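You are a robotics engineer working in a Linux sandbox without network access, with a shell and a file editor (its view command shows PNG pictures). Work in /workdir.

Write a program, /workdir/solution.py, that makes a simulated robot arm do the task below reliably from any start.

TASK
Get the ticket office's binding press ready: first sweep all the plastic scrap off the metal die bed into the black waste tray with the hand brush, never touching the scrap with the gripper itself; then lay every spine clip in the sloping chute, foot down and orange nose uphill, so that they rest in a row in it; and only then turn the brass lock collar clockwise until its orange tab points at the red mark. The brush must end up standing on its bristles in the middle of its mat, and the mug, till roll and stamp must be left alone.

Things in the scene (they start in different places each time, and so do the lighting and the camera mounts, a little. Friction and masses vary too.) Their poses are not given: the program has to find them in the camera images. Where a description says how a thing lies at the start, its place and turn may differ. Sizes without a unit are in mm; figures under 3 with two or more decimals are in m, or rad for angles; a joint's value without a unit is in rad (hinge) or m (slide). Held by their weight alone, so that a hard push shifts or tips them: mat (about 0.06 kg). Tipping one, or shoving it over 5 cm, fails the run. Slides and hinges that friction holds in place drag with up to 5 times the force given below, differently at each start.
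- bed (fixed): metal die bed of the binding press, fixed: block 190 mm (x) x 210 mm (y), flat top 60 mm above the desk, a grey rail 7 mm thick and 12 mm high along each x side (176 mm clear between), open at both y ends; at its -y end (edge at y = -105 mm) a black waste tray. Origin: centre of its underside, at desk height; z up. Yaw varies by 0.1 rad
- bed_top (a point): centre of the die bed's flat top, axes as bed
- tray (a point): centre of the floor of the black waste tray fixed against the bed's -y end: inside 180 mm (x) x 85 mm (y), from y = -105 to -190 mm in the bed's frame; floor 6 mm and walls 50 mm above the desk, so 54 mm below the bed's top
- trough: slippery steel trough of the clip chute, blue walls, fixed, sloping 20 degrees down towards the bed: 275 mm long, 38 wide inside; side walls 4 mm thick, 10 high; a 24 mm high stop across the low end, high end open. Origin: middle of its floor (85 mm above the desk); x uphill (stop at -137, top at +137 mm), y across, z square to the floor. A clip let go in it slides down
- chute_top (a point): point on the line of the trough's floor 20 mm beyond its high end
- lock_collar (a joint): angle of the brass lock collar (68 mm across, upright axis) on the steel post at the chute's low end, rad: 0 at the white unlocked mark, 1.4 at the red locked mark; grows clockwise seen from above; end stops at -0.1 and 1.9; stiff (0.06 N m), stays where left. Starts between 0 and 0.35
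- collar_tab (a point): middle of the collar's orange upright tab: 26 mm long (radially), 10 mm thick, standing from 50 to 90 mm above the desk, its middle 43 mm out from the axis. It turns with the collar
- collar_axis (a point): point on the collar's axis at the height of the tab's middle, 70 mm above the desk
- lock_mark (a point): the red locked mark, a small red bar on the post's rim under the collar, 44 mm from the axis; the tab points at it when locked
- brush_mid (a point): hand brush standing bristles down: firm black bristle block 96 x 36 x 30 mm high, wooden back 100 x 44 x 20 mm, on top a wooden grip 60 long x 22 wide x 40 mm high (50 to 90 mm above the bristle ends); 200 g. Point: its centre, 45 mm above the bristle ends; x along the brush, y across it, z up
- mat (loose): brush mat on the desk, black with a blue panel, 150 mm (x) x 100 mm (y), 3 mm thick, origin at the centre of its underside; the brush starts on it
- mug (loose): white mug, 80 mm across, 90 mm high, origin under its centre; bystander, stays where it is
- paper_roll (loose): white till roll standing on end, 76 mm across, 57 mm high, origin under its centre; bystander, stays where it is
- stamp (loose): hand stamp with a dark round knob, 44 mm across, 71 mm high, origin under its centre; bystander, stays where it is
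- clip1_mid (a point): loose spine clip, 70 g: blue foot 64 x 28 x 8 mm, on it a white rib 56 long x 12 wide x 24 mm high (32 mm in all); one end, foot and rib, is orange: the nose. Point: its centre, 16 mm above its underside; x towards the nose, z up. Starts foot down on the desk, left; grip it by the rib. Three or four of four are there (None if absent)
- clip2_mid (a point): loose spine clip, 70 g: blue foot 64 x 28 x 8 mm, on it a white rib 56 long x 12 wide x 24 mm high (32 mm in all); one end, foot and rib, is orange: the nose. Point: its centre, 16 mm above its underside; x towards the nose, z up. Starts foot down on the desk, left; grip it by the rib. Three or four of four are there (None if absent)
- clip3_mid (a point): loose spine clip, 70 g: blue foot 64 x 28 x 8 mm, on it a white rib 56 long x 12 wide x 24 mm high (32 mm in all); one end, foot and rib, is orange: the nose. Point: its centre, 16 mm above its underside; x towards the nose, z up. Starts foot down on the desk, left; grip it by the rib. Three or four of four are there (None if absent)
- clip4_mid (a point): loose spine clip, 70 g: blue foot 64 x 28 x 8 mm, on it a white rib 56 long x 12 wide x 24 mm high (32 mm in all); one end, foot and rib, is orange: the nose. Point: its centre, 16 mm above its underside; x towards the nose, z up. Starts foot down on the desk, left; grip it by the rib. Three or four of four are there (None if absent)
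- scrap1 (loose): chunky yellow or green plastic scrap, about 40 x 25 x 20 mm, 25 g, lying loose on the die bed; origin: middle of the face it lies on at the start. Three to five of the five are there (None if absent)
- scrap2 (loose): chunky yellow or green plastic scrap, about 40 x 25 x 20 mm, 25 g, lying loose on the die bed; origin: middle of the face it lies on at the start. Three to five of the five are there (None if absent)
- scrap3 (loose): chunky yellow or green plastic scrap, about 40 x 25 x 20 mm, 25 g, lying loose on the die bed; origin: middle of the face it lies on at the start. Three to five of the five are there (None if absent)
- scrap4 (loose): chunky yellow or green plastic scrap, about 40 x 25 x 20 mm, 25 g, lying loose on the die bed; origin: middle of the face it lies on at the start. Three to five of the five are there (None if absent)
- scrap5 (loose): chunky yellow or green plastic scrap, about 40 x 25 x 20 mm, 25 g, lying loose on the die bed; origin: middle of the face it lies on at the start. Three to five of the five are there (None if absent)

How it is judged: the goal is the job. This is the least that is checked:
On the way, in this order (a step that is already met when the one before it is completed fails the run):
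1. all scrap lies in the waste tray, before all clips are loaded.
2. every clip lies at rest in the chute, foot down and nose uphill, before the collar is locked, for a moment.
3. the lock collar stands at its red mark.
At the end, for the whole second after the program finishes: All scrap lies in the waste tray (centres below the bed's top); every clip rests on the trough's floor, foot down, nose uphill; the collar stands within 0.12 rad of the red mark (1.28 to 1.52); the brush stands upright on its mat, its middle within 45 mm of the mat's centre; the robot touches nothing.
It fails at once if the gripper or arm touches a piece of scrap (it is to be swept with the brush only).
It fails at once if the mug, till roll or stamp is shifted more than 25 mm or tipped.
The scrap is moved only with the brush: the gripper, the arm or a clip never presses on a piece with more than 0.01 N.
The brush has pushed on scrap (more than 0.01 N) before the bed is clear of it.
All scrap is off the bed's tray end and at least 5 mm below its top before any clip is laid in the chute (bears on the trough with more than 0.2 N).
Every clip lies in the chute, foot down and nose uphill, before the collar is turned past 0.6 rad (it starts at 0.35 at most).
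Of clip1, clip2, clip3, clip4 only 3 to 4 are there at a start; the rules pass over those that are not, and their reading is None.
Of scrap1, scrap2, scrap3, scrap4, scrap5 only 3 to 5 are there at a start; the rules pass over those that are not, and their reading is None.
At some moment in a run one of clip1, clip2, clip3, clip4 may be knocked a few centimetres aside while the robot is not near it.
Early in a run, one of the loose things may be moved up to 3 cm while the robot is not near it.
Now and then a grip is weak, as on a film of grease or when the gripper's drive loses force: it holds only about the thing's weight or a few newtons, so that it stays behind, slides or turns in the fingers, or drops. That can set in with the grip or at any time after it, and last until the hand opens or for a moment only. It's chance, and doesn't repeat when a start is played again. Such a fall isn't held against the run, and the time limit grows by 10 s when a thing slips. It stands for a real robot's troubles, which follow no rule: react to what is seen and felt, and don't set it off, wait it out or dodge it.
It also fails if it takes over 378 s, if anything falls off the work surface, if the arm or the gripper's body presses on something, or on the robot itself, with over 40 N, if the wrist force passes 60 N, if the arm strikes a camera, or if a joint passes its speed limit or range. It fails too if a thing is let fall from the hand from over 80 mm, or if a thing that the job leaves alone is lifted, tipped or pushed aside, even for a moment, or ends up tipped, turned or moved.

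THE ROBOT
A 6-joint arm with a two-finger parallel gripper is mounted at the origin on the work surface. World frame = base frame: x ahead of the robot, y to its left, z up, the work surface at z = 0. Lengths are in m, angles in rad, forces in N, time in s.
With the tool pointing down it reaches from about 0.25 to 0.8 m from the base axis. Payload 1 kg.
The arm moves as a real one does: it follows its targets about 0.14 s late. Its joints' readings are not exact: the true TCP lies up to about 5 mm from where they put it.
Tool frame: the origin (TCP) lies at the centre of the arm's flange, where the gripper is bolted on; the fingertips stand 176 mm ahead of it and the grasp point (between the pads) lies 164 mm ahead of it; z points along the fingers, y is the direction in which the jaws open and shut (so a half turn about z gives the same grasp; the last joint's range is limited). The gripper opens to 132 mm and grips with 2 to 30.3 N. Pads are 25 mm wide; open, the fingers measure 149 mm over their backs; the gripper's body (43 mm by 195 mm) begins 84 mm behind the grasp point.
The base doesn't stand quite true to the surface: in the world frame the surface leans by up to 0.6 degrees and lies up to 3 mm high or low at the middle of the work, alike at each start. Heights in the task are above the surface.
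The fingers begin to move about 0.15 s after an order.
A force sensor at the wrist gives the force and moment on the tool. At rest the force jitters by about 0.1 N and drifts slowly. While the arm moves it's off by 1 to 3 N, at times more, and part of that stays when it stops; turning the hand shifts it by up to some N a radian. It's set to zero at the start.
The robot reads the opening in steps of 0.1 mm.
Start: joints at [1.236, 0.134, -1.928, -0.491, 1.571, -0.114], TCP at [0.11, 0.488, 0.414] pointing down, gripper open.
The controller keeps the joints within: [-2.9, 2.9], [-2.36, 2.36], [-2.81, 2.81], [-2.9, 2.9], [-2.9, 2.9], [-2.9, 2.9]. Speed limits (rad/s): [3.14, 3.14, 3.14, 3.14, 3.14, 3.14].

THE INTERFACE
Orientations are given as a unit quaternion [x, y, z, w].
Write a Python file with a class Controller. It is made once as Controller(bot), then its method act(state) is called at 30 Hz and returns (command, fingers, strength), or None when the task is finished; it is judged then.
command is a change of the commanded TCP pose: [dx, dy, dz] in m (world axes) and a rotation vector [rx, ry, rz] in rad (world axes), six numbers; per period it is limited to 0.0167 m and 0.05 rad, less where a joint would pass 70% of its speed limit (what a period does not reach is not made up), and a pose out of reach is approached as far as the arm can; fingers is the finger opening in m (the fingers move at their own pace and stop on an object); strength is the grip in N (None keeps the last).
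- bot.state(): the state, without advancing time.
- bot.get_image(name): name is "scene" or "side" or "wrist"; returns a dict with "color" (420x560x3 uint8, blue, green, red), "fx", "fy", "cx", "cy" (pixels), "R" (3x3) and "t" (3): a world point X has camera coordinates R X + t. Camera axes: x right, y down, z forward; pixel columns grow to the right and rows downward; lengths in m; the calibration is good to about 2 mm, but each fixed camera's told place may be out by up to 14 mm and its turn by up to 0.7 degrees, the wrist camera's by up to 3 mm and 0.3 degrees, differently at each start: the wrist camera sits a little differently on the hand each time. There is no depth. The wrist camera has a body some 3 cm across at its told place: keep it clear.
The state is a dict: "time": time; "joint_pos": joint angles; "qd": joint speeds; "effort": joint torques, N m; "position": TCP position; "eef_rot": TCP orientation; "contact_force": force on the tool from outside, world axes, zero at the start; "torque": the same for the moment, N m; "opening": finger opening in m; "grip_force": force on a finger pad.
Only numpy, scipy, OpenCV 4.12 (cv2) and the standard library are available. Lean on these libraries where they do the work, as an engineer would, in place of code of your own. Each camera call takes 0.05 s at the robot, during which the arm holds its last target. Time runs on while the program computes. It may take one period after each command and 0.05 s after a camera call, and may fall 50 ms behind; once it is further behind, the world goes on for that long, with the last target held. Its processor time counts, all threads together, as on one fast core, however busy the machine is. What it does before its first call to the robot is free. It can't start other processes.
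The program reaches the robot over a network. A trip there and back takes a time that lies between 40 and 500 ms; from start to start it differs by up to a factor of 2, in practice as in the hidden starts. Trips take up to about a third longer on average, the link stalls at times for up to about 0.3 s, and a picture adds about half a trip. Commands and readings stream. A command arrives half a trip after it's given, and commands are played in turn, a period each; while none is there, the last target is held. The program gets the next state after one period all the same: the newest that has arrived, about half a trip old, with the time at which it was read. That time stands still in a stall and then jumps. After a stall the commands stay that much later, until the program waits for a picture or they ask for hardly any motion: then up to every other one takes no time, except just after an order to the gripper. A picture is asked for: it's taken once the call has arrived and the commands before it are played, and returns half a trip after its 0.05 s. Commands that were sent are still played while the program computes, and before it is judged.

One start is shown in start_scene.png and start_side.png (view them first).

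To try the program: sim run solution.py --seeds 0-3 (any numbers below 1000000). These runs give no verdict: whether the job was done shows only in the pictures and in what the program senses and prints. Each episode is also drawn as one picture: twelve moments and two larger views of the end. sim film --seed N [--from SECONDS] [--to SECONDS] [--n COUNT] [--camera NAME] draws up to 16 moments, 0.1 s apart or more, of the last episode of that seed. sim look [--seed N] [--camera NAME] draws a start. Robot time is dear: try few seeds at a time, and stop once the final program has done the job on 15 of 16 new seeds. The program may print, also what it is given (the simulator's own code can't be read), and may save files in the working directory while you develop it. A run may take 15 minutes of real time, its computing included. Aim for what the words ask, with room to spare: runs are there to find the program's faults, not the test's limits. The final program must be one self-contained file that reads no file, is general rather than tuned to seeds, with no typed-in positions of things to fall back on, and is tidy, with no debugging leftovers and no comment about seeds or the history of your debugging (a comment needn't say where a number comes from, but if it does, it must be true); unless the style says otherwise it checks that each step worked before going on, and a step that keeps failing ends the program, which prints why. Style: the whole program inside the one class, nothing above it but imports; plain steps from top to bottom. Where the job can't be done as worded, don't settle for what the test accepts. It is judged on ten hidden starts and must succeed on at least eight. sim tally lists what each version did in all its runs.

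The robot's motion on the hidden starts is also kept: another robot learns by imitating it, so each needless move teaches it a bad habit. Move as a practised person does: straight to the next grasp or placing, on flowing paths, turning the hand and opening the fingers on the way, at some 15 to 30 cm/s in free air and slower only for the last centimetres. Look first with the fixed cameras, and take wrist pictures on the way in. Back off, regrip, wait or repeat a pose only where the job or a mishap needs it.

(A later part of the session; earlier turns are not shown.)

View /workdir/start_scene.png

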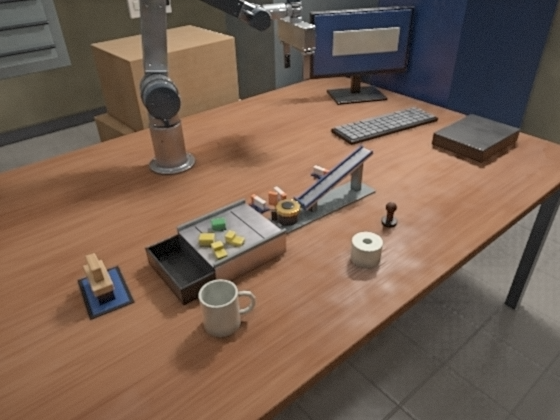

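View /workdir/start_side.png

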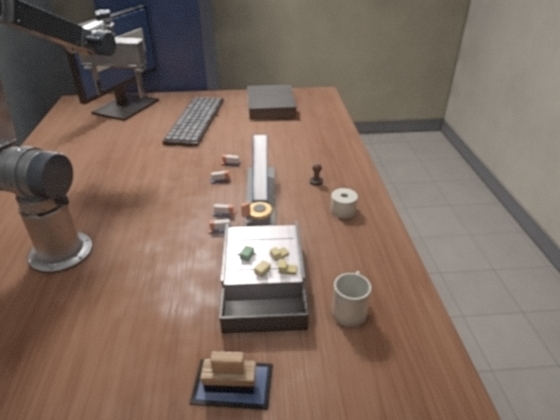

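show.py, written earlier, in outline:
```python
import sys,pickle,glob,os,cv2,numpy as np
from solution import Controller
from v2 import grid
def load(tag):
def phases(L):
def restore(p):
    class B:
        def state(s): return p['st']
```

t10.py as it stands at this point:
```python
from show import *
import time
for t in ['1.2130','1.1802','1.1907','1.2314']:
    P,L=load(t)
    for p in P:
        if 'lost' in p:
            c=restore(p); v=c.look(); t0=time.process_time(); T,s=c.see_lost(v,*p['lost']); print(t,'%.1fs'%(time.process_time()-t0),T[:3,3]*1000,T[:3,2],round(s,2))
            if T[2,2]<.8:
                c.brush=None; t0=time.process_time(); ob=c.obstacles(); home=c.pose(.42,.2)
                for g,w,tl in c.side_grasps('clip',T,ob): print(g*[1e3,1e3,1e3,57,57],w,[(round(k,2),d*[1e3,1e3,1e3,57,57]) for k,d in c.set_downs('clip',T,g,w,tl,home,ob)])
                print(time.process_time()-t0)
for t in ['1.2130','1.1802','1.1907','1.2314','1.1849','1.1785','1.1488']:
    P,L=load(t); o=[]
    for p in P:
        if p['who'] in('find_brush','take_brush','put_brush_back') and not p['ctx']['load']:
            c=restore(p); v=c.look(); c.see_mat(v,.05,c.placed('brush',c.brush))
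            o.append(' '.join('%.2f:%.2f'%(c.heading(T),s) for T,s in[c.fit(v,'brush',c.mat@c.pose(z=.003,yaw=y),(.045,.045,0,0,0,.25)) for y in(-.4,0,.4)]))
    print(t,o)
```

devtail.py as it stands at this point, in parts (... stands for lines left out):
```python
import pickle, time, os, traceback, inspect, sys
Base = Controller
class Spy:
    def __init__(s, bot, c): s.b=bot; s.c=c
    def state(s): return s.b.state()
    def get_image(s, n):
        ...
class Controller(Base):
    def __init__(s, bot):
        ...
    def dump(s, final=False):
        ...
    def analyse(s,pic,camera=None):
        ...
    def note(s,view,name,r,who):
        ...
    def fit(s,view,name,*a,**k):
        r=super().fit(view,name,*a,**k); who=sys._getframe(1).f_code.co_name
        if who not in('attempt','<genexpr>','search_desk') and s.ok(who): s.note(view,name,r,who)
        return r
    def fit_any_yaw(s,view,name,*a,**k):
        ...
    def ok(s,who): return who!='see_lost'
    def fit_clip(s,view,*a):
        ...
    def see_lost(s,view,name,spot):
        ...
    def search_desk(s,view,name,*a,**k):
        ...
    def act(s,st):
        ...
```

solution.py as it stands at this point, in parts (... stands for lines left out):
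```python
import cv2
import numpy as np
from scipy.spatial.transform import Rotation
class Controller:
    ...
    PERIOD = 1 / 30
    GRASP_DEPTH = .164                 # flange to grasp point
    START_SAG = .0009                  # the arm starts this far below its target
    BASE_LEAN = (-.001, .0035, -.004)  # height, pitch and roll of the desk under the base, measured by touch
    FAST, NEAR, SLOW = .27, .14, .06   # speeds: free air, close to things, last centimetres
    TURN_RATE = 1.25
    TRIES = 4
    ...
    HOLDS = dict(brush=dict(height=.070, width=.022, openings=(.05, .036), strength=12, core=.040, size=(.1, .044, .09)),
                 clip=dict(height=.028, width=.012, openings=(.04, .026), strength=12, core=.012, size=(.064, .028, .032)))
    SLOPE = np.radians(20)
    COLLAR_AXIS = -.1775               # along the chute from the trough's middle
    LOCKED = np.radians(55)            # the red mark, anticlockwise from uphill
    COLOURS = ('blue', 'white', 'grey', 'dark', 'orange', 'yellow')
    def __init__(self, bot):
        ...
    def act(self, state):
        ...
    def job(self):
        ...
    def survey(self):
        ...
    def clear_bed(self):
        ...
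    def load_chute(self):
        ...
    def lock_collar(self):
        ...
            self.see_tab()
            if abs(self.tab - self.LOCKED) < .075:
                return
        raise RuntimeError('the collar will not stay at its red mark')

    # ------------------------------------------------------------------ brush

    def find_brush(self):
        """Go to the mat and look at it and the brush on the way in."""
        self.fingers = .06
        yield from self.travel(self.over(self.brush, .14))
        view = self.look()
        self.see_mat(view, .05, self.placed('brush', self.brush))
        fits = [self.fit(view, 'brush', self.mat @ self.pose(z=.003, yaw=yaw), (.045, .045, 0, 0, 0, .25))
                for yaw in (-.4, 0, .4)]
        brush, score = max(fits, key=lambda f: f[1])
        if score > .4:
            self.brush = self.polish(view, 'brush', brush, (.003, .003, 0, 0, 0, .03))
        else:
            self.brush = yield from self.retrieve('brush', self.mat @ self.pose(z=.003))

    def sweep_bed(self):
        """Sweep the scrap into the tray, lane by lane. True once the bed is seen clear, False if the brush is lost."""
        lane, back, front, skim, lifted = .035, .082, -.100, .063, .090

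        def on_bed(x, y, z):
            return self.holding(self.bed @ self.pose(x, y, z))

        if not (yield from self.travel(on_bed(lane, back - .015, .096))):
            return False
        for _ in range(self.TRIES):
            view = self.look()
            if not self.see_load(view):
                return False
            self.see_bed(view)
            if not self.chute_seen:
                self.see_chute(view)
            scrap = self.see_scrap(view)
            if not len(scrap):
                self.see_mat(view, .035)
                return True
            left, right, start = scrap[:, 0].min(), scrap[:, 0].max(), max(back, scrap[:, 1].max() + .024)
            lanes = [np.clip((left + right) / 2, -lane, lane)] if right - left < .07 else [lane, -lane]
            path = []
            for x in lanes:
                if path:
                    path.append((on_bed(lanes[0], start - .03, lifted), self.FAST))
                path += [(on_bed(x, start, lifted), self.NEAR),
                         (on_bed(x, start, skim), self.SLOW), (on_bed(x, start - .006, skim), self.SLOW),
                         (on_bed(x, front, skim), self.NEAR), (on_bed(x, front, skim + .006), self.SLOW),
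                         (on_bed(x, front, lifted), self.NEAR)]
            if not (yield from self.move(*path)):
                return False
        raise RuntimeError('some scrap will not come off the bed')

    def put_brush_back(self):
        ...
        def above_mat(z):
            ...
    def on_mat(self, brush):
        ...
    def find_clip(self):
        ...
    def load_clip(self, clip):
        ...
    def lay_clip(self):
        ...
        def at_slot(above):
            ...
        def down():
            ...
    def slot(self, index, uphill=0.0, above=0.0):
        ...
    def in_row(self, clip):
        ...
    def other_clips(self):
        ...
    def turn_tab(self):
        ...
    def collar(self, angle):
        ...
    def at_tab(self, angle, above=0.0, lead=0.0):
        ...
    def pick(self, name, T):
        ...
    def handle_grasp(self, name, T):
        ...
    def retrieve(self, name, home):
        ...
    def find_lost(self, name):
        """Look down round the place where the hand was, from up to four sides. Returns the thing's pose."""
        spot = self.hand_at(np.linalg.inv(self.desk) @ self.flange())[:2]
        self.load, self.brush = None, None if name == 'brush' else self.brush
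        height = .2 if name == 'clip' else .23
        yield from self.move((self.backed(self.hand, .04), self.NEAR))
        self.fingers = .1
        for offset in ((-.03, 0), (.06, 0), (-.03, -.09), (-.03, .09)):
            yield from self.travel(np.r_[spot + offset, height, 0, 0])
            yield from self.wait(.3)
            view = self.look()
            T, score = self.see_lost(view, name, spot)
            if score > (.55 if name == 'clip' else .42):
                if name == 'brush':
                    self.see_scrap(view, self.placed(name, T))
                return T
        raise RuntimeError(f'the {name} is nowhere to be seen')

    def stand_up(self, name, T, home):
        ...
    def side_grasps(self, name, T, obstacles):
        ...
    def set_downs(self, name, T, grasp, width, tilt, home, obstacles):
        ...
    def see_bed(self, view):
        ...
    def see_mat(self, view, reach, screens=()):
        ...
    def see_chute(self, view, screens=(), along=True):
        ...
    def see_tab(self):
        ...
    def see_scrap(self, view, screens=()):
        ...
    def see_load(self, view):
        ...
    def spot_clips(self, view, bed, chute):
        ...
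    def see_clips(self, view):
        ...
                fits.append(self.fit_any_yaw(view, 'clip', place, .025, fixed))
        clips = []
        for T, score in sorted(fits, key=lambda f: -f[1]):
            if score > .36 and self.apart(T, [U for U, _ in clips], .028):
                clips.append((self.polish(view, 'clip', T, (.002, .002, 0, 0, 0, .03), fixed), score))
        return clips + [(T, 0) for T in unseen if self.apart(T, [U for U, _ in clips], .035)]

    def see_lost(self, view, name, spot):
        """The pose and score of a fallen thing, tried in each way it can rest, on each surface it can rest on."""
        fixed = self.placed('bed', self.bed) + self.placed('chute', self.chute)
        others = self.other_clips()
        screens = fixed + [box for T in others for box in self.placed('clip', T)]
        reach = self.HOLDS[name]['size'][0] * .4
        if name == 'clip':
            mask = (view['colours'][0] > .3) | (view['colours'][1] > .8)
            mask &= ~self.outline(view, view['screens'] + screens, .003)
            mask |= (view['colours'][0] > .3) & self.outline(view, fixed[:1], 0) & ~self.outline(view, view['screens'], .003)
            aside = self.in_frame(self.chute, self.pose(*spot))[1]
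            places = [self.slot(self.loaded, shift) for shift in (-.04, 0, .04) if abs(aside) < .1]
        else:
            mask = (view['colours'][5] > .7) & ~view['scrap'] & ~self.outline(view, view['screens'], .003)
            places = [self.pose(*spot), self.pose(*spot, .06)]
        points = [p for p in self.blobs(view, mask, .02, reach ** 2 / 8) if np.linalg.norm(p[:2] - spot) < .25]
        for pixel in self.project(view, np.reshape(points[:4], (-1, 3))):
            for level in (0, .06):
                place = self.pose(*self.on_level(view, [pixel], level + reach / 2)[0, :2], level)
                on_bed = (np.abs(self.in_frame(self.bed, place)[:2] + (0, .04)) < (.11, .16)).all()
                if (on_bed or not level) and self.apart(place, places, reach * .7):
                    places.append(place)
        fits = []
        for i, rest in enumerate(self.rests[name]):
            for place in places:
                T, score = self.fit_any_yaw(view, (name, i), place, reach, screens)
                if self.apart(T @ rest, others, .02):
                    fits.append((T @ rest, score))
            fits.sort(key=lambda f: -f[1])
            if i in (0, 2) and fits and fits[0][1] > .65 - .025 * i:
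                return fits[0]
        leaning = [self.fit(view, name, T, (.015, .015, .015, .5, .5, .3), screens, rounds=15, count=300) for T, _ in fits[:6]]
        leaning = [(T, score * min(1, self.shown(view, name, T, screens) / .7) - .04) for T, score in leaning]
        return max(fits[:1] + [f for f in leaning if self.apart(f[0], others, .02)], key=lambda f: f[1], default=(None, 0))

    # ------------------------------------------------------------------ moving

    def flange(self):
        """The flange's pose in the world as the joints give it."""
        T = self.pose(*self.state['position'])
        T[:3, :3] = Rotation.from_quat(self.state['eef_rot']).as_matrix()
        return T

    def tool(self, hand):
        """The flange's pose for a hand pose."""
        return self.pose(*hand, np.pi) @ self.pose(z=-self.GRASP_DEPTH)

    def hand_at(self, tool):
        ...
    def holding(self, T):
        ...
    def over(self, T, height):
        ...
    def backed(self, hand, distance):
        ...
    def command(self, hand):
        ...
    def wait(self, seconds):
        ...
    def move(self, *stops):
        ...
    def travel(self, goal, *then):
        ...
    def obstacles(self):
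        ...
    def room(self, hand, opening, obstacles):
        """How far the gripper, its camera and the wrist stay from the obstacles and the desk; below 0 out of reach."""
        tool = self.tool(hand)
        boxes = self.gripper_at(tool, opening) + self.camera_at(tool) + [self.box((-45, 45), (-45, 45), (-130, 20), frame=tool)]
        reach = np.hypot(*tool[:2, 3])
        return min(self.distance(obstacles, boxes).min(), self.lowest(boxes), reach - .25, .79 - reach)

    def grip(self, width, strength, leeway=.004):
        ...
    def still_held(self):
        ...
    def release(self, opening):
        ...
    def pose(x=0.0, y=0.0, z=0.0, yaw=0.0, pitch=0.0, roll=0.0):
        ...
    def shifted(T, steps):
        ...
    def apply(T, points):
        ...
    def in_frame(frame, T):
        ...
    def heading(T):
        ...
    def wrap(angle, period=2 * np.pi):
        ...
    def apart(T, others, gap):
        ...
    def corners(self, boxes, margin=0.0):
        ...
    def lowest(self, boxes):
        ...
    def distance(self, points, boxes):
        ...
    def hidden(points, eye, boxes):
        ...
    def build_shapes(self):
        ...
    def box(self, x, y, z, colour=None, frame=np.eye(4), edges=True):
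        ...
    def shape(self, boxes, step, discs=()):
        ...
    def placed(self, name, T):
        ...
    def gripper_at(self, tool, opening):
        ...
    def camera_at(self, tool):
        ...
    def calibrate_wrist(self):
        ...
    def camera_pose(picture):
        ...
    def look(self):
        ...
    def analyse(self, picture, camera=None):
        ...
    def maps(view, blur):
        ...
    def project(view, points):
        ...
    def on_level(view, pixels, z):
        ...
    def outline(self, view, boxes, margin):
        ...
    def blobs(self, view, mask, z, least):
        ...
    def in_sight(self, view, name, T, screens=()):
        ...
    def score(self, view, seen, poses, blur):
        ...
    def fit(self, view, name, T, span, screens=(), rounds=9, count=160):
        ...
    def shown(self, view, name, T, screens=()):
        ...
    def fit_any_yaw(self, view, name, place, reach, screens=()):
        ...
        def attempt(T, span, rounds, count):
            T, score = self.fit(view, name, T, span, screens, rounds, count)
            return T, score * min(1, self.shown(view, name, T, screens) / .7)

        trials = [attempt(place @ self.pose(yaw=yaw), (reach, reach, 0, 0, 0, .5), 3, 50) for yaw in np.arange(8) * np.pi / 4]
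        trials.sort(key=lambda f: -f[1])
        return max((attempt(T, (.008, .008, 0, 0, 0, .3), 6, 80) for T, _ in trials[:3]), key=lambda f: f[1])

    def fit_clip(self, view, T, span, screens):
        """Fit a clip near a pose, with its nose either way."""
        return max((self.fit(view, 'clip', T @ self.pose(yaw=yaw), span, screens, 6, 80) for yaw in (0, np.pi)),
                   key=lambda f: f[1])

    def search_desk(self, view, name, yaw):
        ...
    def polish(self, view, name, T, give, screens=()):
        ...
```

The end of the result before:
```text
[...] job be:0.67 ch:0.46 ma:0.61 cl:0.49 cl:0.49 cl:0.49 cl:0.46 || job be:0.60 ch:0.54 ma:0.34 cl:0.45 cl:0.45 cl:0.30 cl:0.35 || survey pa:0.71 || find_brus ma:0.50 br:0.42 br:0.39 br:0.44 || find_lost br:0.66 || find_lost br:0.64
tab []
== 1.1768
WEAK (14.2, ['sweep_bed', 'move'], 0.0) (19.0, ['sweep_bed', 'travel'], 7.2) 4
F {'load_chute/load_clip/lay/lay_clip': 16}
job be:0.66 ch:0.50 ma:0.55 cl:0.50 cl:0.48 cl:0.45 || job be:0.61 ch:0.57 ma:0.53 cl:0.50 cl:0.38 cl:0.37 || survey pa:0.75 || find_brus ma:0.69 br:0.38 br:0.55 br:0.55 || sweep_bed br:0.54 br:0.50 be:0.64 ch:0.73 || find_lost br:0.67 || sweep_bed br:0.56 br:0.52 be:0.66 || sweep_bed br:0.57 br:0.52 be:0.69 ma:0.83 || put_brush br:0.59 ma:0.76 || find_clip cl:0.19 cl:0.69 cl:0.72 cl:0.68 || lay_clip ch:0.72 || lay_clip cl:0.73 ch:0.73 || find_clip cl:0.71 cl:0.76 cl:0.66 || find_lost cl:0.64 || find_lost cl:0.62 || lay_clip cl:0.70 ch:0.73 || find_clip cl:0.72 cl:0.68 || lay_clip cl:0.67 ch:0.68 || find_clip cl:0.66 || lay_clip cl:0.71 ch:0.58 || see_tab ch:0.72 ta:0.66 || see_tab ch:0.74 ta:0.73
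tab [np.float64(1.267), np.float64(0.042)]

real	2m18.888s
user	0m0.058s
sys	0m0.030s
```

```bash
cd /workdir; python3 - <<'E'
from show import *
O=[]
for t,ids in[('1.1787',[4,5,6,7,8,14]),('1.1900',[3,4,5]),('1.1768',[5,-3]),('1.1924',[6])]:
    P,L=load(t)
    for i in ids:
        p=P[i]; img=p['color'].copy()
        for w,n,T,sc,scr in p['fits']:
            v=dict(P=p['P'],eye=p['eye'],screens=scr)
            for q in C.project(v,C.apply(T,C.in_sight(v,n,T)['edge']))[::2]: cv2.circle(img,tuple((q*4).round().astype(int).tolist()),3,(0,255,0),-1,cv2.LINE_AA,2)
        cv2.putText(img,'%s %d %s'%(t,i,p['who']),(5,410),0,.6,(0,255,255),2); O.append(img)
cv2.imwrite('z.png',grid(O,4))
P,L=load('1.1900'); phases(L)
for l in L[-260::8]: print('%.2f'%l[0]['time'],l[3][10:],np.round(l[0]['joint_pos'],2).tolist(),l[0]['position']*1000,l[1]*[1e3,1e3,1e3,57.3,57.3])
E
python3 show.py 1.1900 fn 3 4 5 >/dev/null; python3 - <<'E'
E
```

View /workdir/pics/film_38_14.png

View /workdir/z.png

```text
  0.00 clear_bed/find_brush/travel/move                     F [-2.  -1.7 -0.3] open 131.7..60.1 grip 0.0..0.0 [ 480.8 -495.3  143. ] [-16.3   0. ]
  6.92 clear_bed/pick/travel/move                           F [ 0.6  2.2 -1.3] open 60.1..50.0 grip 0.0..0.0 [ 494.5 -447.9   73. ] [-10.   0.]
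  8.47 clear_bed/pick/grip                                  F [-1.1  1.   0.1] open 50.0..31.4 grip 0.0..0.0 [ 494.5 -447.9   73. ] [-10.   0.]
  9.06 clear_bed/sweep_bed/travel/move                      F [-1.2  0.  -3.7] open 23.9..25.6 grip 0.0..0.0 [ 521.9 -276.8  159.1] [-3.5  0. ]
 10.08 clear_bed/retrieve/find_lost/move                    F [-0.9  1.6 -0.6] open 25.7..0.5 grip 0.0..0.0 [ 521.9 -276.8  199.1] [-3.5  0. ]
 10.71 clear_bed/retrieve/find_lost/travel/move             F [0.2 1.5 0.7] open 0.5..58.6 grip 0.0..0.0 [ 475.1 -389.5  230. ] [0. 0.]
 11.53 clear_bed/retrieve/find_lost/wait                    F [-1.3  0.6 -0.8] open 66.7..99.7 grip 0.0..0.0 [ 475.1 -389.5  230. ] [0. 0.]
 11.81 clear_bed/pick/travel/move                           F [ 0.9  1.6 -0.4] open 99.8..50.0 grip 0.0..0.0 [ 540.5 -364.9   70. ] [7.4 0. ]
 14.39 clear_bed/pick/grip                                  F [-1.5 -3.4  9.1] open 50.0..50.0 grip 0.0..4.8 [ 540.5 -364.9   70. ] [7.4 0. ]
 14.49 clear_bed/pick/grip/release/wait                     F [-2.1 -6.6 25.4] open 50.0..49.9 grip 7.2..12.7 [ 540.5 -364.9   70. ] [7.4 0. ]
 14.83 clear_bed/retrieve/find_lost/move                    F [-2.3 -6.5 25.3] open 49.9..49.9 grip 0.0..0.0 [ 540.5 -364.9  110. ] [7.4 0. ]
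 15.48 clear_bed/retrieve/find_lost/travel/move             F [-0.2  0.4 -1.4] open 50.0..74.3 grip 0.0..0.0 [ 516.1 -372.   230. ] [0. 0.]
 16.30 clear_bed/retrieve/find_lost/wait                    F [ 0.3  1.6 -1.6] open 99.7..100.1 grip 0.0..0.0 [ 516.1 -372.   230. ] [0. 0.]
 16.58 clear_bed/retrieve/stand_up/travel/move              F [ 0.4  1.6 -1.4] open 100.1..116.0 grip 0.0..0.0 [ 548.6 -379.8   36.2] [-87.8 -43. ]
 21.61 clear_bed/retrieve/stand_up/grip                     F [ 0.9  1.  -0.7] open 116.0..104.5 grip 0.0..0.0 [ 548.6 -379.8   36.2] [-87.8 -43. ]
 22.29 clear_bed/retrieve/stand_up/travel/move              F [ 0.8  0.2 -4. ] open 100.1..100.1 grip 12.0..12.0 [ 480.8 -495.3   48.2] [-87.8  43. ]
 24.56 clear_bed/retrieve/stand_up/release/wait             F [-0.1  1.3 -1.5] open 100.1..100.1 grip 12.0..12.0 [ 480.8 -495.3   48.2] [-87.8  43. ]
 24.98 clear_bed/retrieve/stand_up/wait                     F [ 0.8  1.6 -1.2] open 100.1..105.2 grip 0.0..0.0 [ 480.8 -495.3   48.2] [-87.8  43. ]
 25.27 clear_bed/retrieve/find_lost/move                    F [-0.7  1.4 -0.1] open 112.9..120.0 grip 0.0..0.0 [ 481.9 -522.5   77.5] [-87.8  43. ]
 25.88 clear_bed/retrieve/find_lost/travel/move             F [0.9 2.  0.6] open 120.0..100.1 grip 0.0..0.0 [ 451.1 -496.1  230. ] [0. 0.]
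 27.58 clear_bed/retrieve/find_lost/wait                    F [ 1.2  1.9 -0.5] open 100.1..100.1 grip 0.0..0.0 [ 451.1 -496.1  230. ] [0. 0.]
 27.84 clear_bed/pick/travel/move                           F [0.4 1.8 0.2] open 100.1..50.0 grip 0.0..0.0 [ 479.1 -483.9   70.9] [3.2 0. ]
20.28 retrieve/stand_up/travel/move [-0.69, 0.56, -1.8, -1.09, 1.58, -0.07] [ 488.9 -330.9  334.9] [ 540.8 -339.8  115.1  -70.8  -34.6]
20.57 retrieve/stand_up/travel/move [-0.63, 0.66, -1.87, -1.4, 1.43, 0.27] [ 492.  -294.5  296.5] [ 546.2 -335.8   87.3  -86.   -42.1]
20.88 retrieve/stand_up/travel/move [-0.56, 0.76, -1.87, -1.55, 1.25, 0.53] [ 503.3 -264.1  263.4] [ 547.7 -356.5   61.2  -87.8  -43. ]
21.12 retrieve/stand_up/travel/move [-0.48, 0.87, -1.82, -1.58, 1.02, 0.81] [ 528.  -235.4  225.7] [ 548.2 -369.5   47.2  -87.8  -43. ]
21.41 retrieve/stand_up/travel/move [-0.47, 0.97, -1.74, -1.57, 0.93, 0.91] [ 543.8 -237.6  190.9] [ 548.6 -378.9   37.2  -87.8  -43. ]
21.68 retrieve/stand_up/grip [-0.49, 1.03, -1.69, -1.6, 0.93, 0.89] [ 544.4 -253.8  170.7] [ 548.6 -379.8   36.2  -87.8  -43. ]
21.93 retrieve/stand_up/grip [-0.51, 1.07, -1.66, -1.62, 0.94, 0.88] [ 544.8 -263.6  158.9] [ 548.6 -379.8   36.2  -87.8  -43. ]
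22.19 retrieve/stand_up/grip [-0.51, 1.09, -1.65, -1.62, 0.94, 0.87] [ 544.8 -267.1  154.7] [ 548.6 -379.8   36.2  -87.8  -43. ]
22.44 retrieve/stand_up/travel/move [-0.51, 1.09, -1.65, -1.62, 0.94, 0.87] [ 544.9 -267.2  154.8] [ 548.6 -379.8   49.4  -87.8  -43. ]
22.74 retrieve/stand_up/travel/move [-0.51, 1.09, -1.65, -1.62, 0.94, 0.87] [ 545.  -267.2  154.7] [ 544.6 -386.6  100.3  -87.8  -37.9]
22.99 retrieve/stand_up/travel/move [-0.51, 1.07, -1.66, -1.6, 0.94, 0.87] [ 545.3 -267.4  161.5] [ 530.  -411.5  107.2  -87.8  -19.4]
23.28 retrieve/stand_up/travel/move [-0.54, 0.9, -1.7, -1.42, 1.04, 0.87] [ 543.3 -286.   223. ] [ 514.9 -437.2   99.1  -87.8   -0.3]
23.52 retrieve/stand_up/travel/move [-0.65, 0.79, -1.65, -1.11, 1.27, 0.84] [ 531.  -346.6  253. ] [ 499.8 -462.9   89.9  -87.8   18.8]
23.81 retrieve/stand_up/travel/move [-0.78, 0.78, -1.47, -0.7, 1.54, 0.75] [ 517.  -430.3  262. ] [ 485.1 -487.9   80.5  -87.8   37.5]
24.07 retrieve/stand_up/travel/move [-0.88, 0.89, -1.18, -0.25, 1.75, 0.63] [ 504.1 -509.9  245.9] [ 480.8 -495.3   66.5  -87.8   43. ]
24.34 retrieve/stand_up/travel/move [-0.96, 1.11, -0.72, 0.29, 1.88, 0.48] [ 491.7 -583.   214.3] [ 480.8 -495.3   51.3  -87.8   43. ]
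24.56 retrieve/stand_up/release/wait [-0.99, 1.25, -0.47, 0.5, 1.92, 0.43] [ 485.7 -606.   190.8] [ 480.8 -495.3   48.2  -87.8   43. ]
24.88 retrieve/stand_up/release/wait [-0.99, 1.28, -0.46, 0.49, 1.93, 0.42] [ 485.8 -606.6  174.5] [ 480.8 -495.3   48.2  -87.8   43. ]
25.13 retrieve/stand_up/wait [-0.99, 1.28, -0.47, 0.49, 1.93, 0.42] [ 485.7 -606.4  169.4] [ 480.8 -495.3   48.2  -87.8   43. ]
25.38 retrieve/find_lost/move [-0.99, 1.28, -0.47, 0.49, 1.93, 0.42] [ 485.7 -606.4  169.1] [ 480.9 -498.1   51.2  -87.8   43. ]
25.68 retrieve/find_lost/move [-0.99, 1.28, -0.47, 0.49, 1.93, 0.42] [ 485.6 -606.2  168.1] [ 481.7 -518.7   73.4  -87.8   43. ]
25.91 retrieve/find_lost/travel/move [-0.99, 1.3, -0.44, 0.51, 1.93, 0.42] [ 486.2 -607.2  168.2] [ 481.8 -522.5   77.7  -87.6   42.9]
26.19 retrieve/find_lost/travel/move [-1.0, 1.44, -0.07, 0.72, 1.92, 0.41] [ 488.3 -625.6  190. ] [ 478.1 -519.3   96.1  -77.1   37.7]
26.48 retrieve/find_lost/travel/move [-1.0, 1.49, 0.05, 0.8, 1.9, 0.4] [ 485.4 -626.5  196. ] [ 472.1 -514.1  125.9  -59.9   29.3]
26.74 retrieve/find_lost/travel/move [-0.97, 1.58, 0.33, 0.92, 1.76, 0.27] [ 498.9 -608.4  229.4] [ 466.1 -509.   155.7  -42.8   20.9]
26.93 retrieve/find_lost/travel/move [-0.93, 1.66, 0.56, 0.99, 1.65, 0.13] [ 508.1 -584.1  260.1] [ 460.  -503.8  185.5  -25.6   12.5]
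27.27 retrieve/find_lost/travel/move [-0.89, 1.77, 0.93, 1.06, 1.51, -0.17] [ 504.6 -540.8  310.1] [ 454.  -498.6  215.3   -8.5    4.1]
27.52 retrieve/find_lost/travel/move [-0.89, 1.84, 1.15, 1.07, 1.49, -0.45] [ 488.1 -513.7  344.1] [ 451.1 -496.1  230.    -0.     0. ]
27.77 retrieve/find_lost/wait [-0.89, 1.87, 1.31, 1.07, 1.53, -0.75] [ 465.9 -493.   375.3] [ 451.1 -496.1  230.     0.     0. ]
28.75 pick/travel/move [-0.91, 1.88, 1.37, 1.06, 1.57, -0.91] [ 449.9 -489.   391.5] [ 454.2 -494.7  217.3    0.4    0. ]
28.83 pick/travel/move [-0.91, 1.88, 1.37, 1.06, 1.57, -0.91] [ 449.9 -489.   391.6] [ 470.1 -487.8  151.8    2.2    0. ]
29.27 pick/travel/move [-0.91, 1.89, 1.38, 1.06, 1.57, -0.91] [ 450.1 -489.3  387.3] [ 479.1 -484.    97.7    3.2    0. ]
29.56 pick/travel/move [-0.9, 1.99, 1.42, 0.99, 1.57, -0.92] [ 459.9 -486.2  341. ] [ 479.1 -483.9   74.2    3.2    0. ]
```

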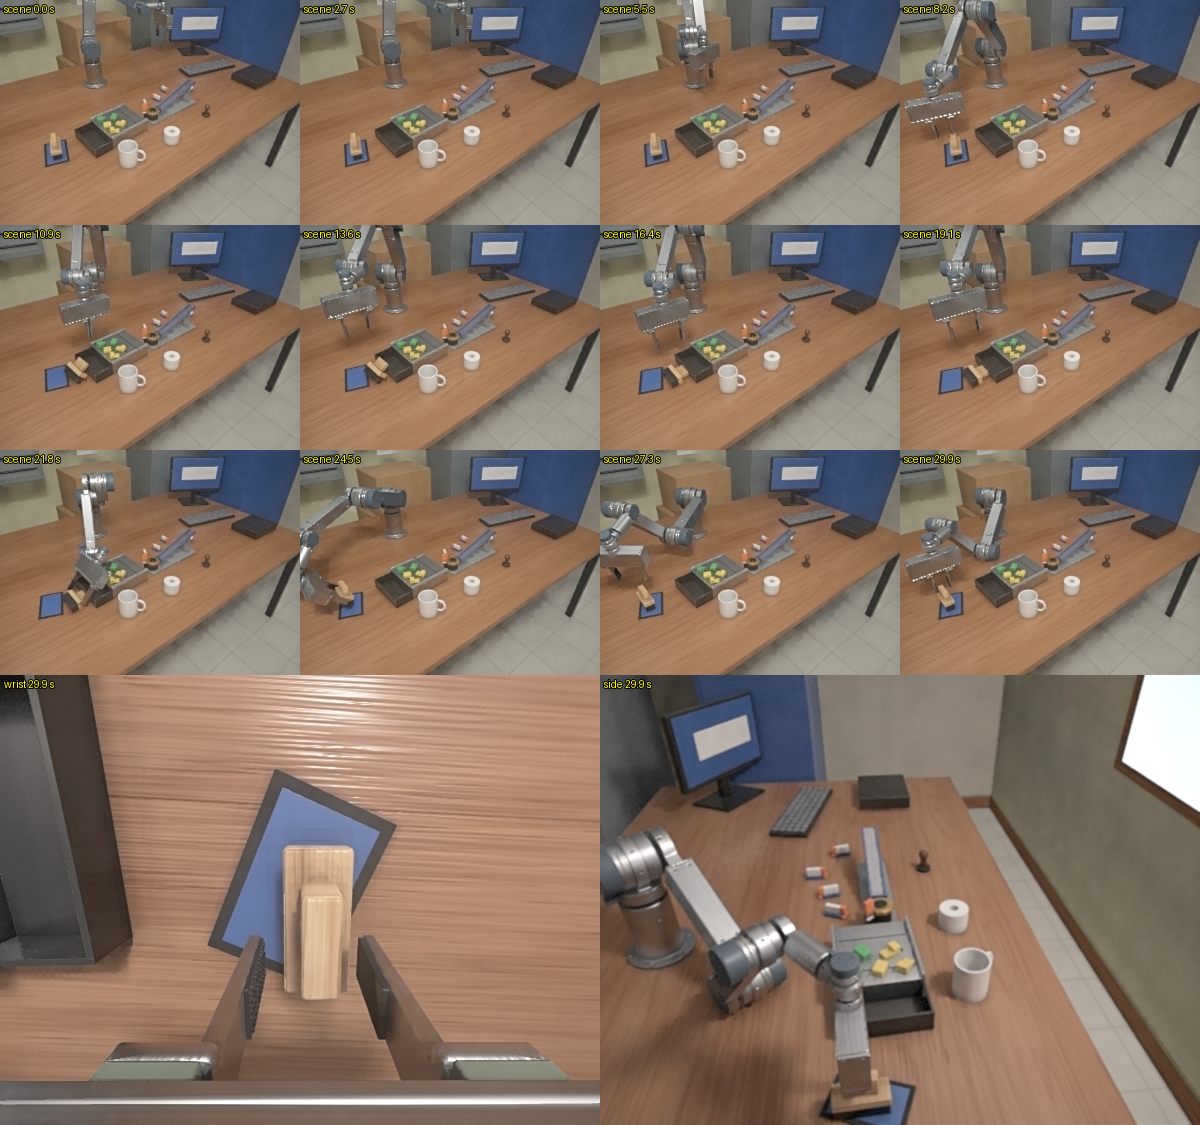

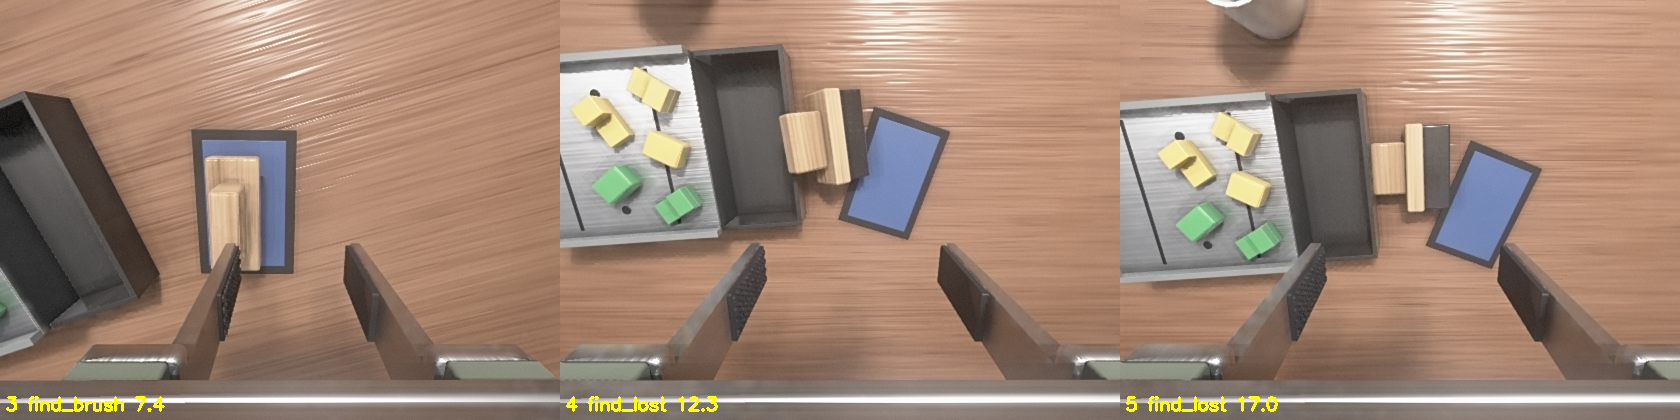

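```bash
cd /workdir; python3 - <<'E'
s=open('solution.py').read()
def rep(a,b):
    global s
    assert a in s,a
    s=s.replace(a,b)
rep("""        reach = np.hypot(*tool[:2, 3])
        return min(self.distance(obstacles, boxes).min(), self.lowest(boxes), reach - .25, .79 - reach)""","""        reach = np.hypot(*self.apply(tool, (0, 0, -.1))[:2])
        return min(self.distance(obstacles, boxes).min(), self.lowest(boxes), reach - .24, .765 - reach)""")
a=s.index("    def find_brush"); b=s.index("    def sweep_bed")
s=s[:a]+'''    def find_brush(self):
        """Go to the mat and look at it and the brush on the way in; look again if a finger hides part of the brush."""
        self.fingers = .08
        for _ in range(2):
            yield from self.travel(self.over(self.brush, .14))
            view = self.look()
            self.mat, _ = self.fit(view, 'mat', self.mat, (.07, .07, 0, 0, 0, .25), rounds=12, count=300)
            fits = [self.fit(view, 'brush', self.mat @ self.pose(z=.003, yaw=yaw), (.045, .045, 0, 0, 0, .25))
                    for yaw in (-.4, 0, .4)]
            brush, score = max(fits, key=lambda f: f[1])
            self.brush = self.polish(view, 'brush', brush, (.003, .003, 0, 0, 0, .03))
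            self.see_mat(view, .01, self.placed('brush', self.brush))
            if score > .42 and self.shown(view, 'brush', self.brush) > .9:
                return
        self.brush = yield from self.retrieve('brush', self.mat @ self.pose(z=.003))

'''+s[b:]
a=s.index("        fits = []\n        for i, rest"); b=s.index("    # ------------------------------------------------------------------ moving")
s=s[:a]+'''        fits = []
        for rests, enough in (((0,), .64), ((1, 2), .6), ((3, 4, 5), 0)):
            level = [(T @ self.rests[name][i], score) for i in rests for place in places
                     for T, score in [self.fit_any_yaw(view, (name, i), place, reach, screens)]]
            level.sort(key=lambda f: -f[1])
            leaning = [self.fit_leaning(view, name, T, screens) for T, _ in level[:2]]
            fits += [f for f in level + leaning if self.apart(f[0], others, .02)]
            best = max(fits, key=lambda f: f[1], default=(None, 0))
            if best[1] >= enough:
                break
        return best

'''+s[b:]
rep("    def fit_clip(",'''    def fit_leaning(self, view, name, T, screens):
        """Fit a thing that may lean on something, near a pose. It has to beat a level fit by a margin."""
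        size, core = self.HOLDS[name]['size'][0], self.pose(z=self.HOLDS[name]['core'])
        fits = [self.fit(view, name, T @ core @ self.pose(roll=roll) @ np.linalg.inv(core),
                         (.2 * size, .3 * size, .25 * size, .35, .45, .3), screens, 15, 250) for roll in (-.6, 0, .6)]
        fits = [(T, score * min(1, self.shown(view, name, T, screens) / .7) - .04) for T, score in fits]
        return max(fits, key=lambda f: f[1] - (self.lowest(self.placed(name, f[0])) < -.008))

    def fit_clip(''')
open('solution.py','w').write(s)
d=open('devtail.py').read()
d=d.replace("'attempt',","'attempt','fit_leaning',")
open('devtail.py','w').write(d)
E
cat > t10.py <<'E'
from show import *
import time
O=[]
for t in ['1.1900','1.1787','1.1924','1.1768','1.1802','1.2314']:
    P,L=load(t)
    for p in P:
        if 'lost' in p:
            c=restore(p); v=c.look(); t0=time.process_time(); T,s=c.see_lost(v,*p['lost']); print(t,p['lost'][0],'%.1fs'%(time.process_time()-t0),T[:3,3]*1000,T[:3,2].round(2).tolist(),round(s,2),'was',[(f[2][:3,3]*1000,round(f[3],2)) for f in p['fits']])
            img=cv2.resize(p['color'],None,fx=2,fy=2); q=c.project(v,c.apply(T,c.in_sight(v,p['lost'][0],T)['edge']))*2+.5
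            for a in q: cv2.circle(img,tuple(a.round().astype(int).tolist()),1,(0,255,0),-1)
            m=q.mean(0).astype(int).clip(150,[970,690]); O.append(img[m[1]-150:m[1]+150,m[0]-150:m[0]+150])
cv2.imwrite('z.png',grid(O,5))
P,L=load('1.1900'); p=P[3]; c=restore(p); c.scrap=np.zeros((0,3)); g=c.find_brush(); c.travel=lambda *a:iter(()); c.retrieve=lambda *a:iter(())
fit=c.fit
def f(v,n,*a,**k): r=fit(v,n,*a,**k); print(n,r[0][:3,3]*1000,round(c.heading(r[0]),2),round(r[1],2),c.shown(v,n,r[0])); return r
c.fit=f; list(g)
E
export OMP_NUM_THREADS=1 OPENBLAS_NUM_THREADS=1; python3 t10.py
```

View /workdir/z.png

```text
1.1900 brush 1.4s [ 540.5 -365.     0. ] [0.0, 0.0, 1.0] 0.65 was [(array([ 540.5, -364.9,    0. ]), np.float64(0.66))]
1.1900 brush 4.2s [ 550.  -419.6   21.2] [-0.04, 1.0, 0.0] 0.64 was [(array([ 550.2, -419.7,   21.2]), np.float64(0.64))]
1.1787 brush 10.8s [ 544.9 -272.9   69.4] [-0.11, -0.44, -0.89] 0.66 was [(array([ 574.4, -119. ,   75.1]), np.float64(0.6))]
1.1787 brush 1.1s [ 529.5 -417.7    0. ] [0.0, 0.0, 1.0] 0.7 was [(array([ 529.4, -417.6,    0. ]), np.float64(0.7))]
1.1787 clip 1.5s [418.7 213.6  15.8] [0.49, -0.81, -0.31] 0.58 was [(array([418.7, 213.7,  15.8]), np.float64(0.58))]
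1.1787 clip 0.3s [472.7 223.6   0. ] [0.0, 0.0, 1.0] 0.66 was [(array([472.7, 223.6,   0. ]), np.float64(0.66))]
1.1924 brush 2.1s [ 537.3 -328.9    0. ] [0.0, 0.0, 1.0] 0.69 was [(array([ 537.4, -329. ,    0. ]), np.float64(0.69))]
1.1924 clip 1.7s [365.7 407.6  15.8] [0.58, -0.75, -0.31] 0.64 was [(array([365.8, 407.7,  15.8]), np.float64(0.64))]
1.1924 clip 1.0s [425.5 409.1   0. ] [0.0, 0.0, 1.0] 0.65 was [(array([425.4, 408.9,   0. ]), np.float64(0.65))]
1.1768 brush 1.4s [ 573.  -168.6   60. ] [0.0, 0.0, 1.0] 0.67 was [(array([ 573. , -168.6,   60. ]), np.float64(0.67))]
1.1768 clip 0.9s [363.8 188.1  15.8] [0.06, 0.95, -0.31] 0.64 was [(array([363.8, 188.2,  15.8]), np.float64(0.64))]
1.1768 clip 0.9s [417.4 197.2   0. ] [0.0, 0.0, 1.0] 0.62 was [(array([417.6, 197.2,   0. ]), np.float64(0.62))]
1.1802 clip 4.4s [513.6 159.5   0. ] [0.0, 0.0, 1.0] 0.59 was [(array([513.6, 159.5,   0. ]), np.float64(0.59))]
1.1802 clip 2.4s [583.8 252.5  77.4] [0.99, -0.07, 0.1] 0.67 was [(array([584.2, 251.9,  84.4]), np.float64(0.68))]
1.2314 clip 0.3s [388.8 348.    0. ] [0.0, 0.0, 1.0] 0.65 was [(array([388.9, 348. ,   0. ]), np.float64(0.65))]
mat [ 490.7 -448.5    0. ] -0.28 0.55 0.925
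brush [ 495.2 -440.1    3. ] -0.43 0.52 0.8902439024390244
brush [ 494.4 -444.6    3. ] -0.28 0.56 0.9036144578313253
brush [ 494.1 -443.6    3. ] -0.13 0.42 0.9310344827586207
mat [ 490.6 -448.5    0. ] -0.28 0.73 0.925
```

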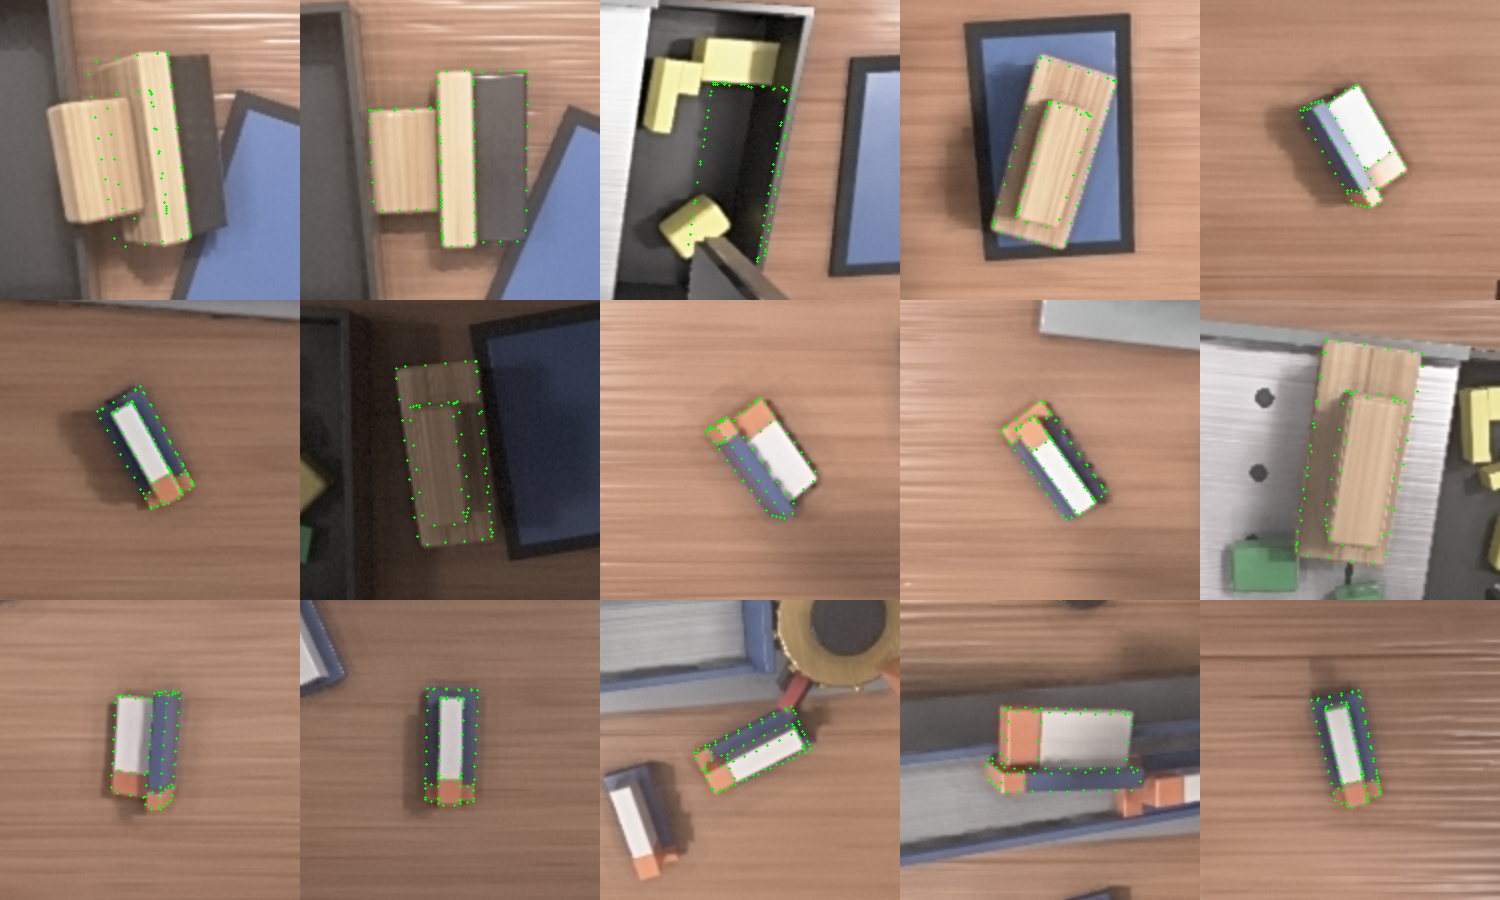

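```bash
cd /workdir; python3 - <<'E'
s=open('solution.py').read()
def rep(a,b):
    global s
    assert a in s,a
    s=s.replace(a,b)
rep("self.shown(view, 'brush', self.brush) > .9","self.shown(view, 'brush', self.brush) > .8")
a=s.index("    def see_lost"); b=s.index("    # ------------------------------------------------------------------ moving")
s=s[:a]+'''    def see_lost(self, view, name, spot):
        """The pose and score of a fallen thing, tried in each way it can rest, on each surface it can rest on."""
        others, reach = self.other_clips(), .4 * self.HOLDS[name]['size'][0]
        bed = self.placed('bed', self.bed)
        screens = bed + self.placed('chute', self.chute) + [box for T in others for box in self.placed('clip', T)]
        blue, white, *_, wood = view['colours']
        if name == 'clip':
            mask = ((blue > .3) | (white > .8)) & ~self.outline(view, screens, .003) | (blue > .3) & self.outline(view, bed, 0)
            over_chute = abs(self.in_frame(self.chute, self.pose(*spot))[1]) < .1
            places = [self.slot(self.loaded, shift) for shift in (-.04, 0, .04) if over_chute]
        else:
            mask, places = (wood > .7) & ~view['scrap'], [self.pose(*spot)]
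        mask &= ~self.outline(view, view['screens'], .003)
        points = [p for p in self.blobs(view, mask, .02, reach ** 2 / 8) if np.linalg.norm(p[:2] - spot) < .25][:4]
        for pixel in self.project(view, np.reshape(points, (-1, 3))):
            for level in (0, .06):
                place = self.pose(*self.on_level(view, [pixel], level + reach / 2)[0, :2], level)
                on_bed = (np.abs(self.in_frame(self.bed, place)[:2] + (0, .04)) < (.11, .16)).all()
                if (on_bed or not level) and self.apart(place, places, .7 * reach):
                    places.append(place)

        def judged(T, score):
            """The brush's wood has to account for the wood-coloured patch round it."""
            if name == 'brush':
                patch = mask & self.outline(view, self.placed(name, T), .03)
                covered = patch & self.outline(view, self.placed(name, T)[1:], .002)
                score -= .5 * (1 - covered.sum() / max(patch.sum(), mask.sum() / 2, 1)) * bool(points)
            return T, score

        fits = []
        for rests, enough in (((0,), .6), ((1, 2), .58), ((3, 4, 5), 0)):
            level = [judged(T @ self.rests[name][i], score) for i in rests for place in places
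                     for T, score in [self.fit_any_yaw(view, (name, i), place, reach, screens)]]
            level.sort(key=lambda f: -f[1])
            leaning = [judged(*f) for T, _ in level[:2] for f in self.fit_leaning(view, name, T, screens)]
            fits += [f for f in level + leaning if self.apart(f[0], others, .02)]
            best = max(fits, key=lambda f: f[1], default=(None, 0))
            if best[1] >= enough:
                break
        return best

'''+s[b:]
rep("""        fits = [(T, score * min(1, self.shown(view, name, T, screens) / .7) - .04) for T, score in fits]
        return max(fits, key=lambda f: f[1] - (self.lowest(self.placed(name, f[0])) < -.008))""","""        return [(T, score * min(1, self.shown(view, name, T, screens) / .7) - .04)
                for T, score in fits if self.lowest(self.placed(name, T)) > -.008]""")
rep('"""Fit a thing that may lean on something, near a pose. It has to beat a level fit by a margin."""','"""Fits near a pose of a thing that may lean on something. They have to beat a level fit by a margin."""')
rep("(.55 if name == 'clip' else .42)","(.53 if name == 'clip' else .38)")
open('solution.py','w').write(s)
E
export OMP_NUM_THREADS=1 OPENBLAS_NUM_THREADS=1; python3 t10.py | cut -c1-80
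```

View /workdir/z.png

```text
1.1900 brush 1.4s [ 544.8 -398.3   16.1] [-0.11, 0.81, 0.58] 0.65 was [(array([ 
1.1900 brush 3.2s [ 550.3 -419.7   21.2] [-0.04, 1.0, 0.0] 0.63 was [(array([ 55
1.1787 brush 9.1s [ 574.7 -119.    75.6] [0.29, 0.95, 0.12] 0.53 was [(array([ 5
1.1787 brush 0.9s [ 529.5 -417.7    0. ] [0.0, 0.0, 1.0] 0.7 was [(array([ 529.4
1.1787 clip 0.8s [418.7 213.6  15.8] [0.49, -0.81, -0.31] 0.58 was [(array([418.
1.1787 clip 0.3s [472.7 223.6   0. ] [0.0, 0.0, 1.0] 0.66 was [(array([472.7, 22
1.1924 brush 1.8s [ 537.  -319.7    8.5] [0.01, -0.25, 0.97] 0.64 was [(array([ 
1.1924 clip 1.8s [365.7 407.6  15.8] [0.58, -0.75, -0.31] 0.64 was [(array([365.
1.1924 clip 0.8s [425.5 409.1   0. ] [0.0, 0.0, 1.0] 0.65 was [(array([425.4, 40
1.1768 brush 1.3s [ 572.7 -168.6   60. ] [0.0, 0.0, 1.0] 0.63 was [(array([ 573.
1.1768 clip 0.7s [363.8 188.1  15.8] [0.06, 0.95, -0.31] 0.64 was [(array([363.8
1.1768 clip 0.3s [417.4 197.2   0. ] [0.0, 0.0, 1.0] 0.62 was [(array([417.6, 19
1.1802 clip 1.7s [513.6 159.5   0. ] [0.0, 0.0, 1.0] 0.59 was [(array([513.6, 15
1.1802 clip 1.8s [583.8 252.5  77.4] [0.99, -0.07, 0.1] 0.67 was [(array([584.2,
1.2314 clip 0.3s [388.8 348.    0. ] [0.0, 0.0, 1.0] 0.65 was [(array([388.9, 34
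mat [ 490.7 -448.5    0. ] -0.28 0.55 0.925
brush [ 495.2 -440.1    3. ] -0.43 0.52 0.8902439024390244
brush [ 494.4 -444.6    3. ] -0.28 0.56 0.9036144578313253
brush [ 494.1 -443.6    3. ] -0.13 0.42 0.9310344827586207
mat [ 490.6 -448.5    0. ] -0.28 0.73 0.925
```

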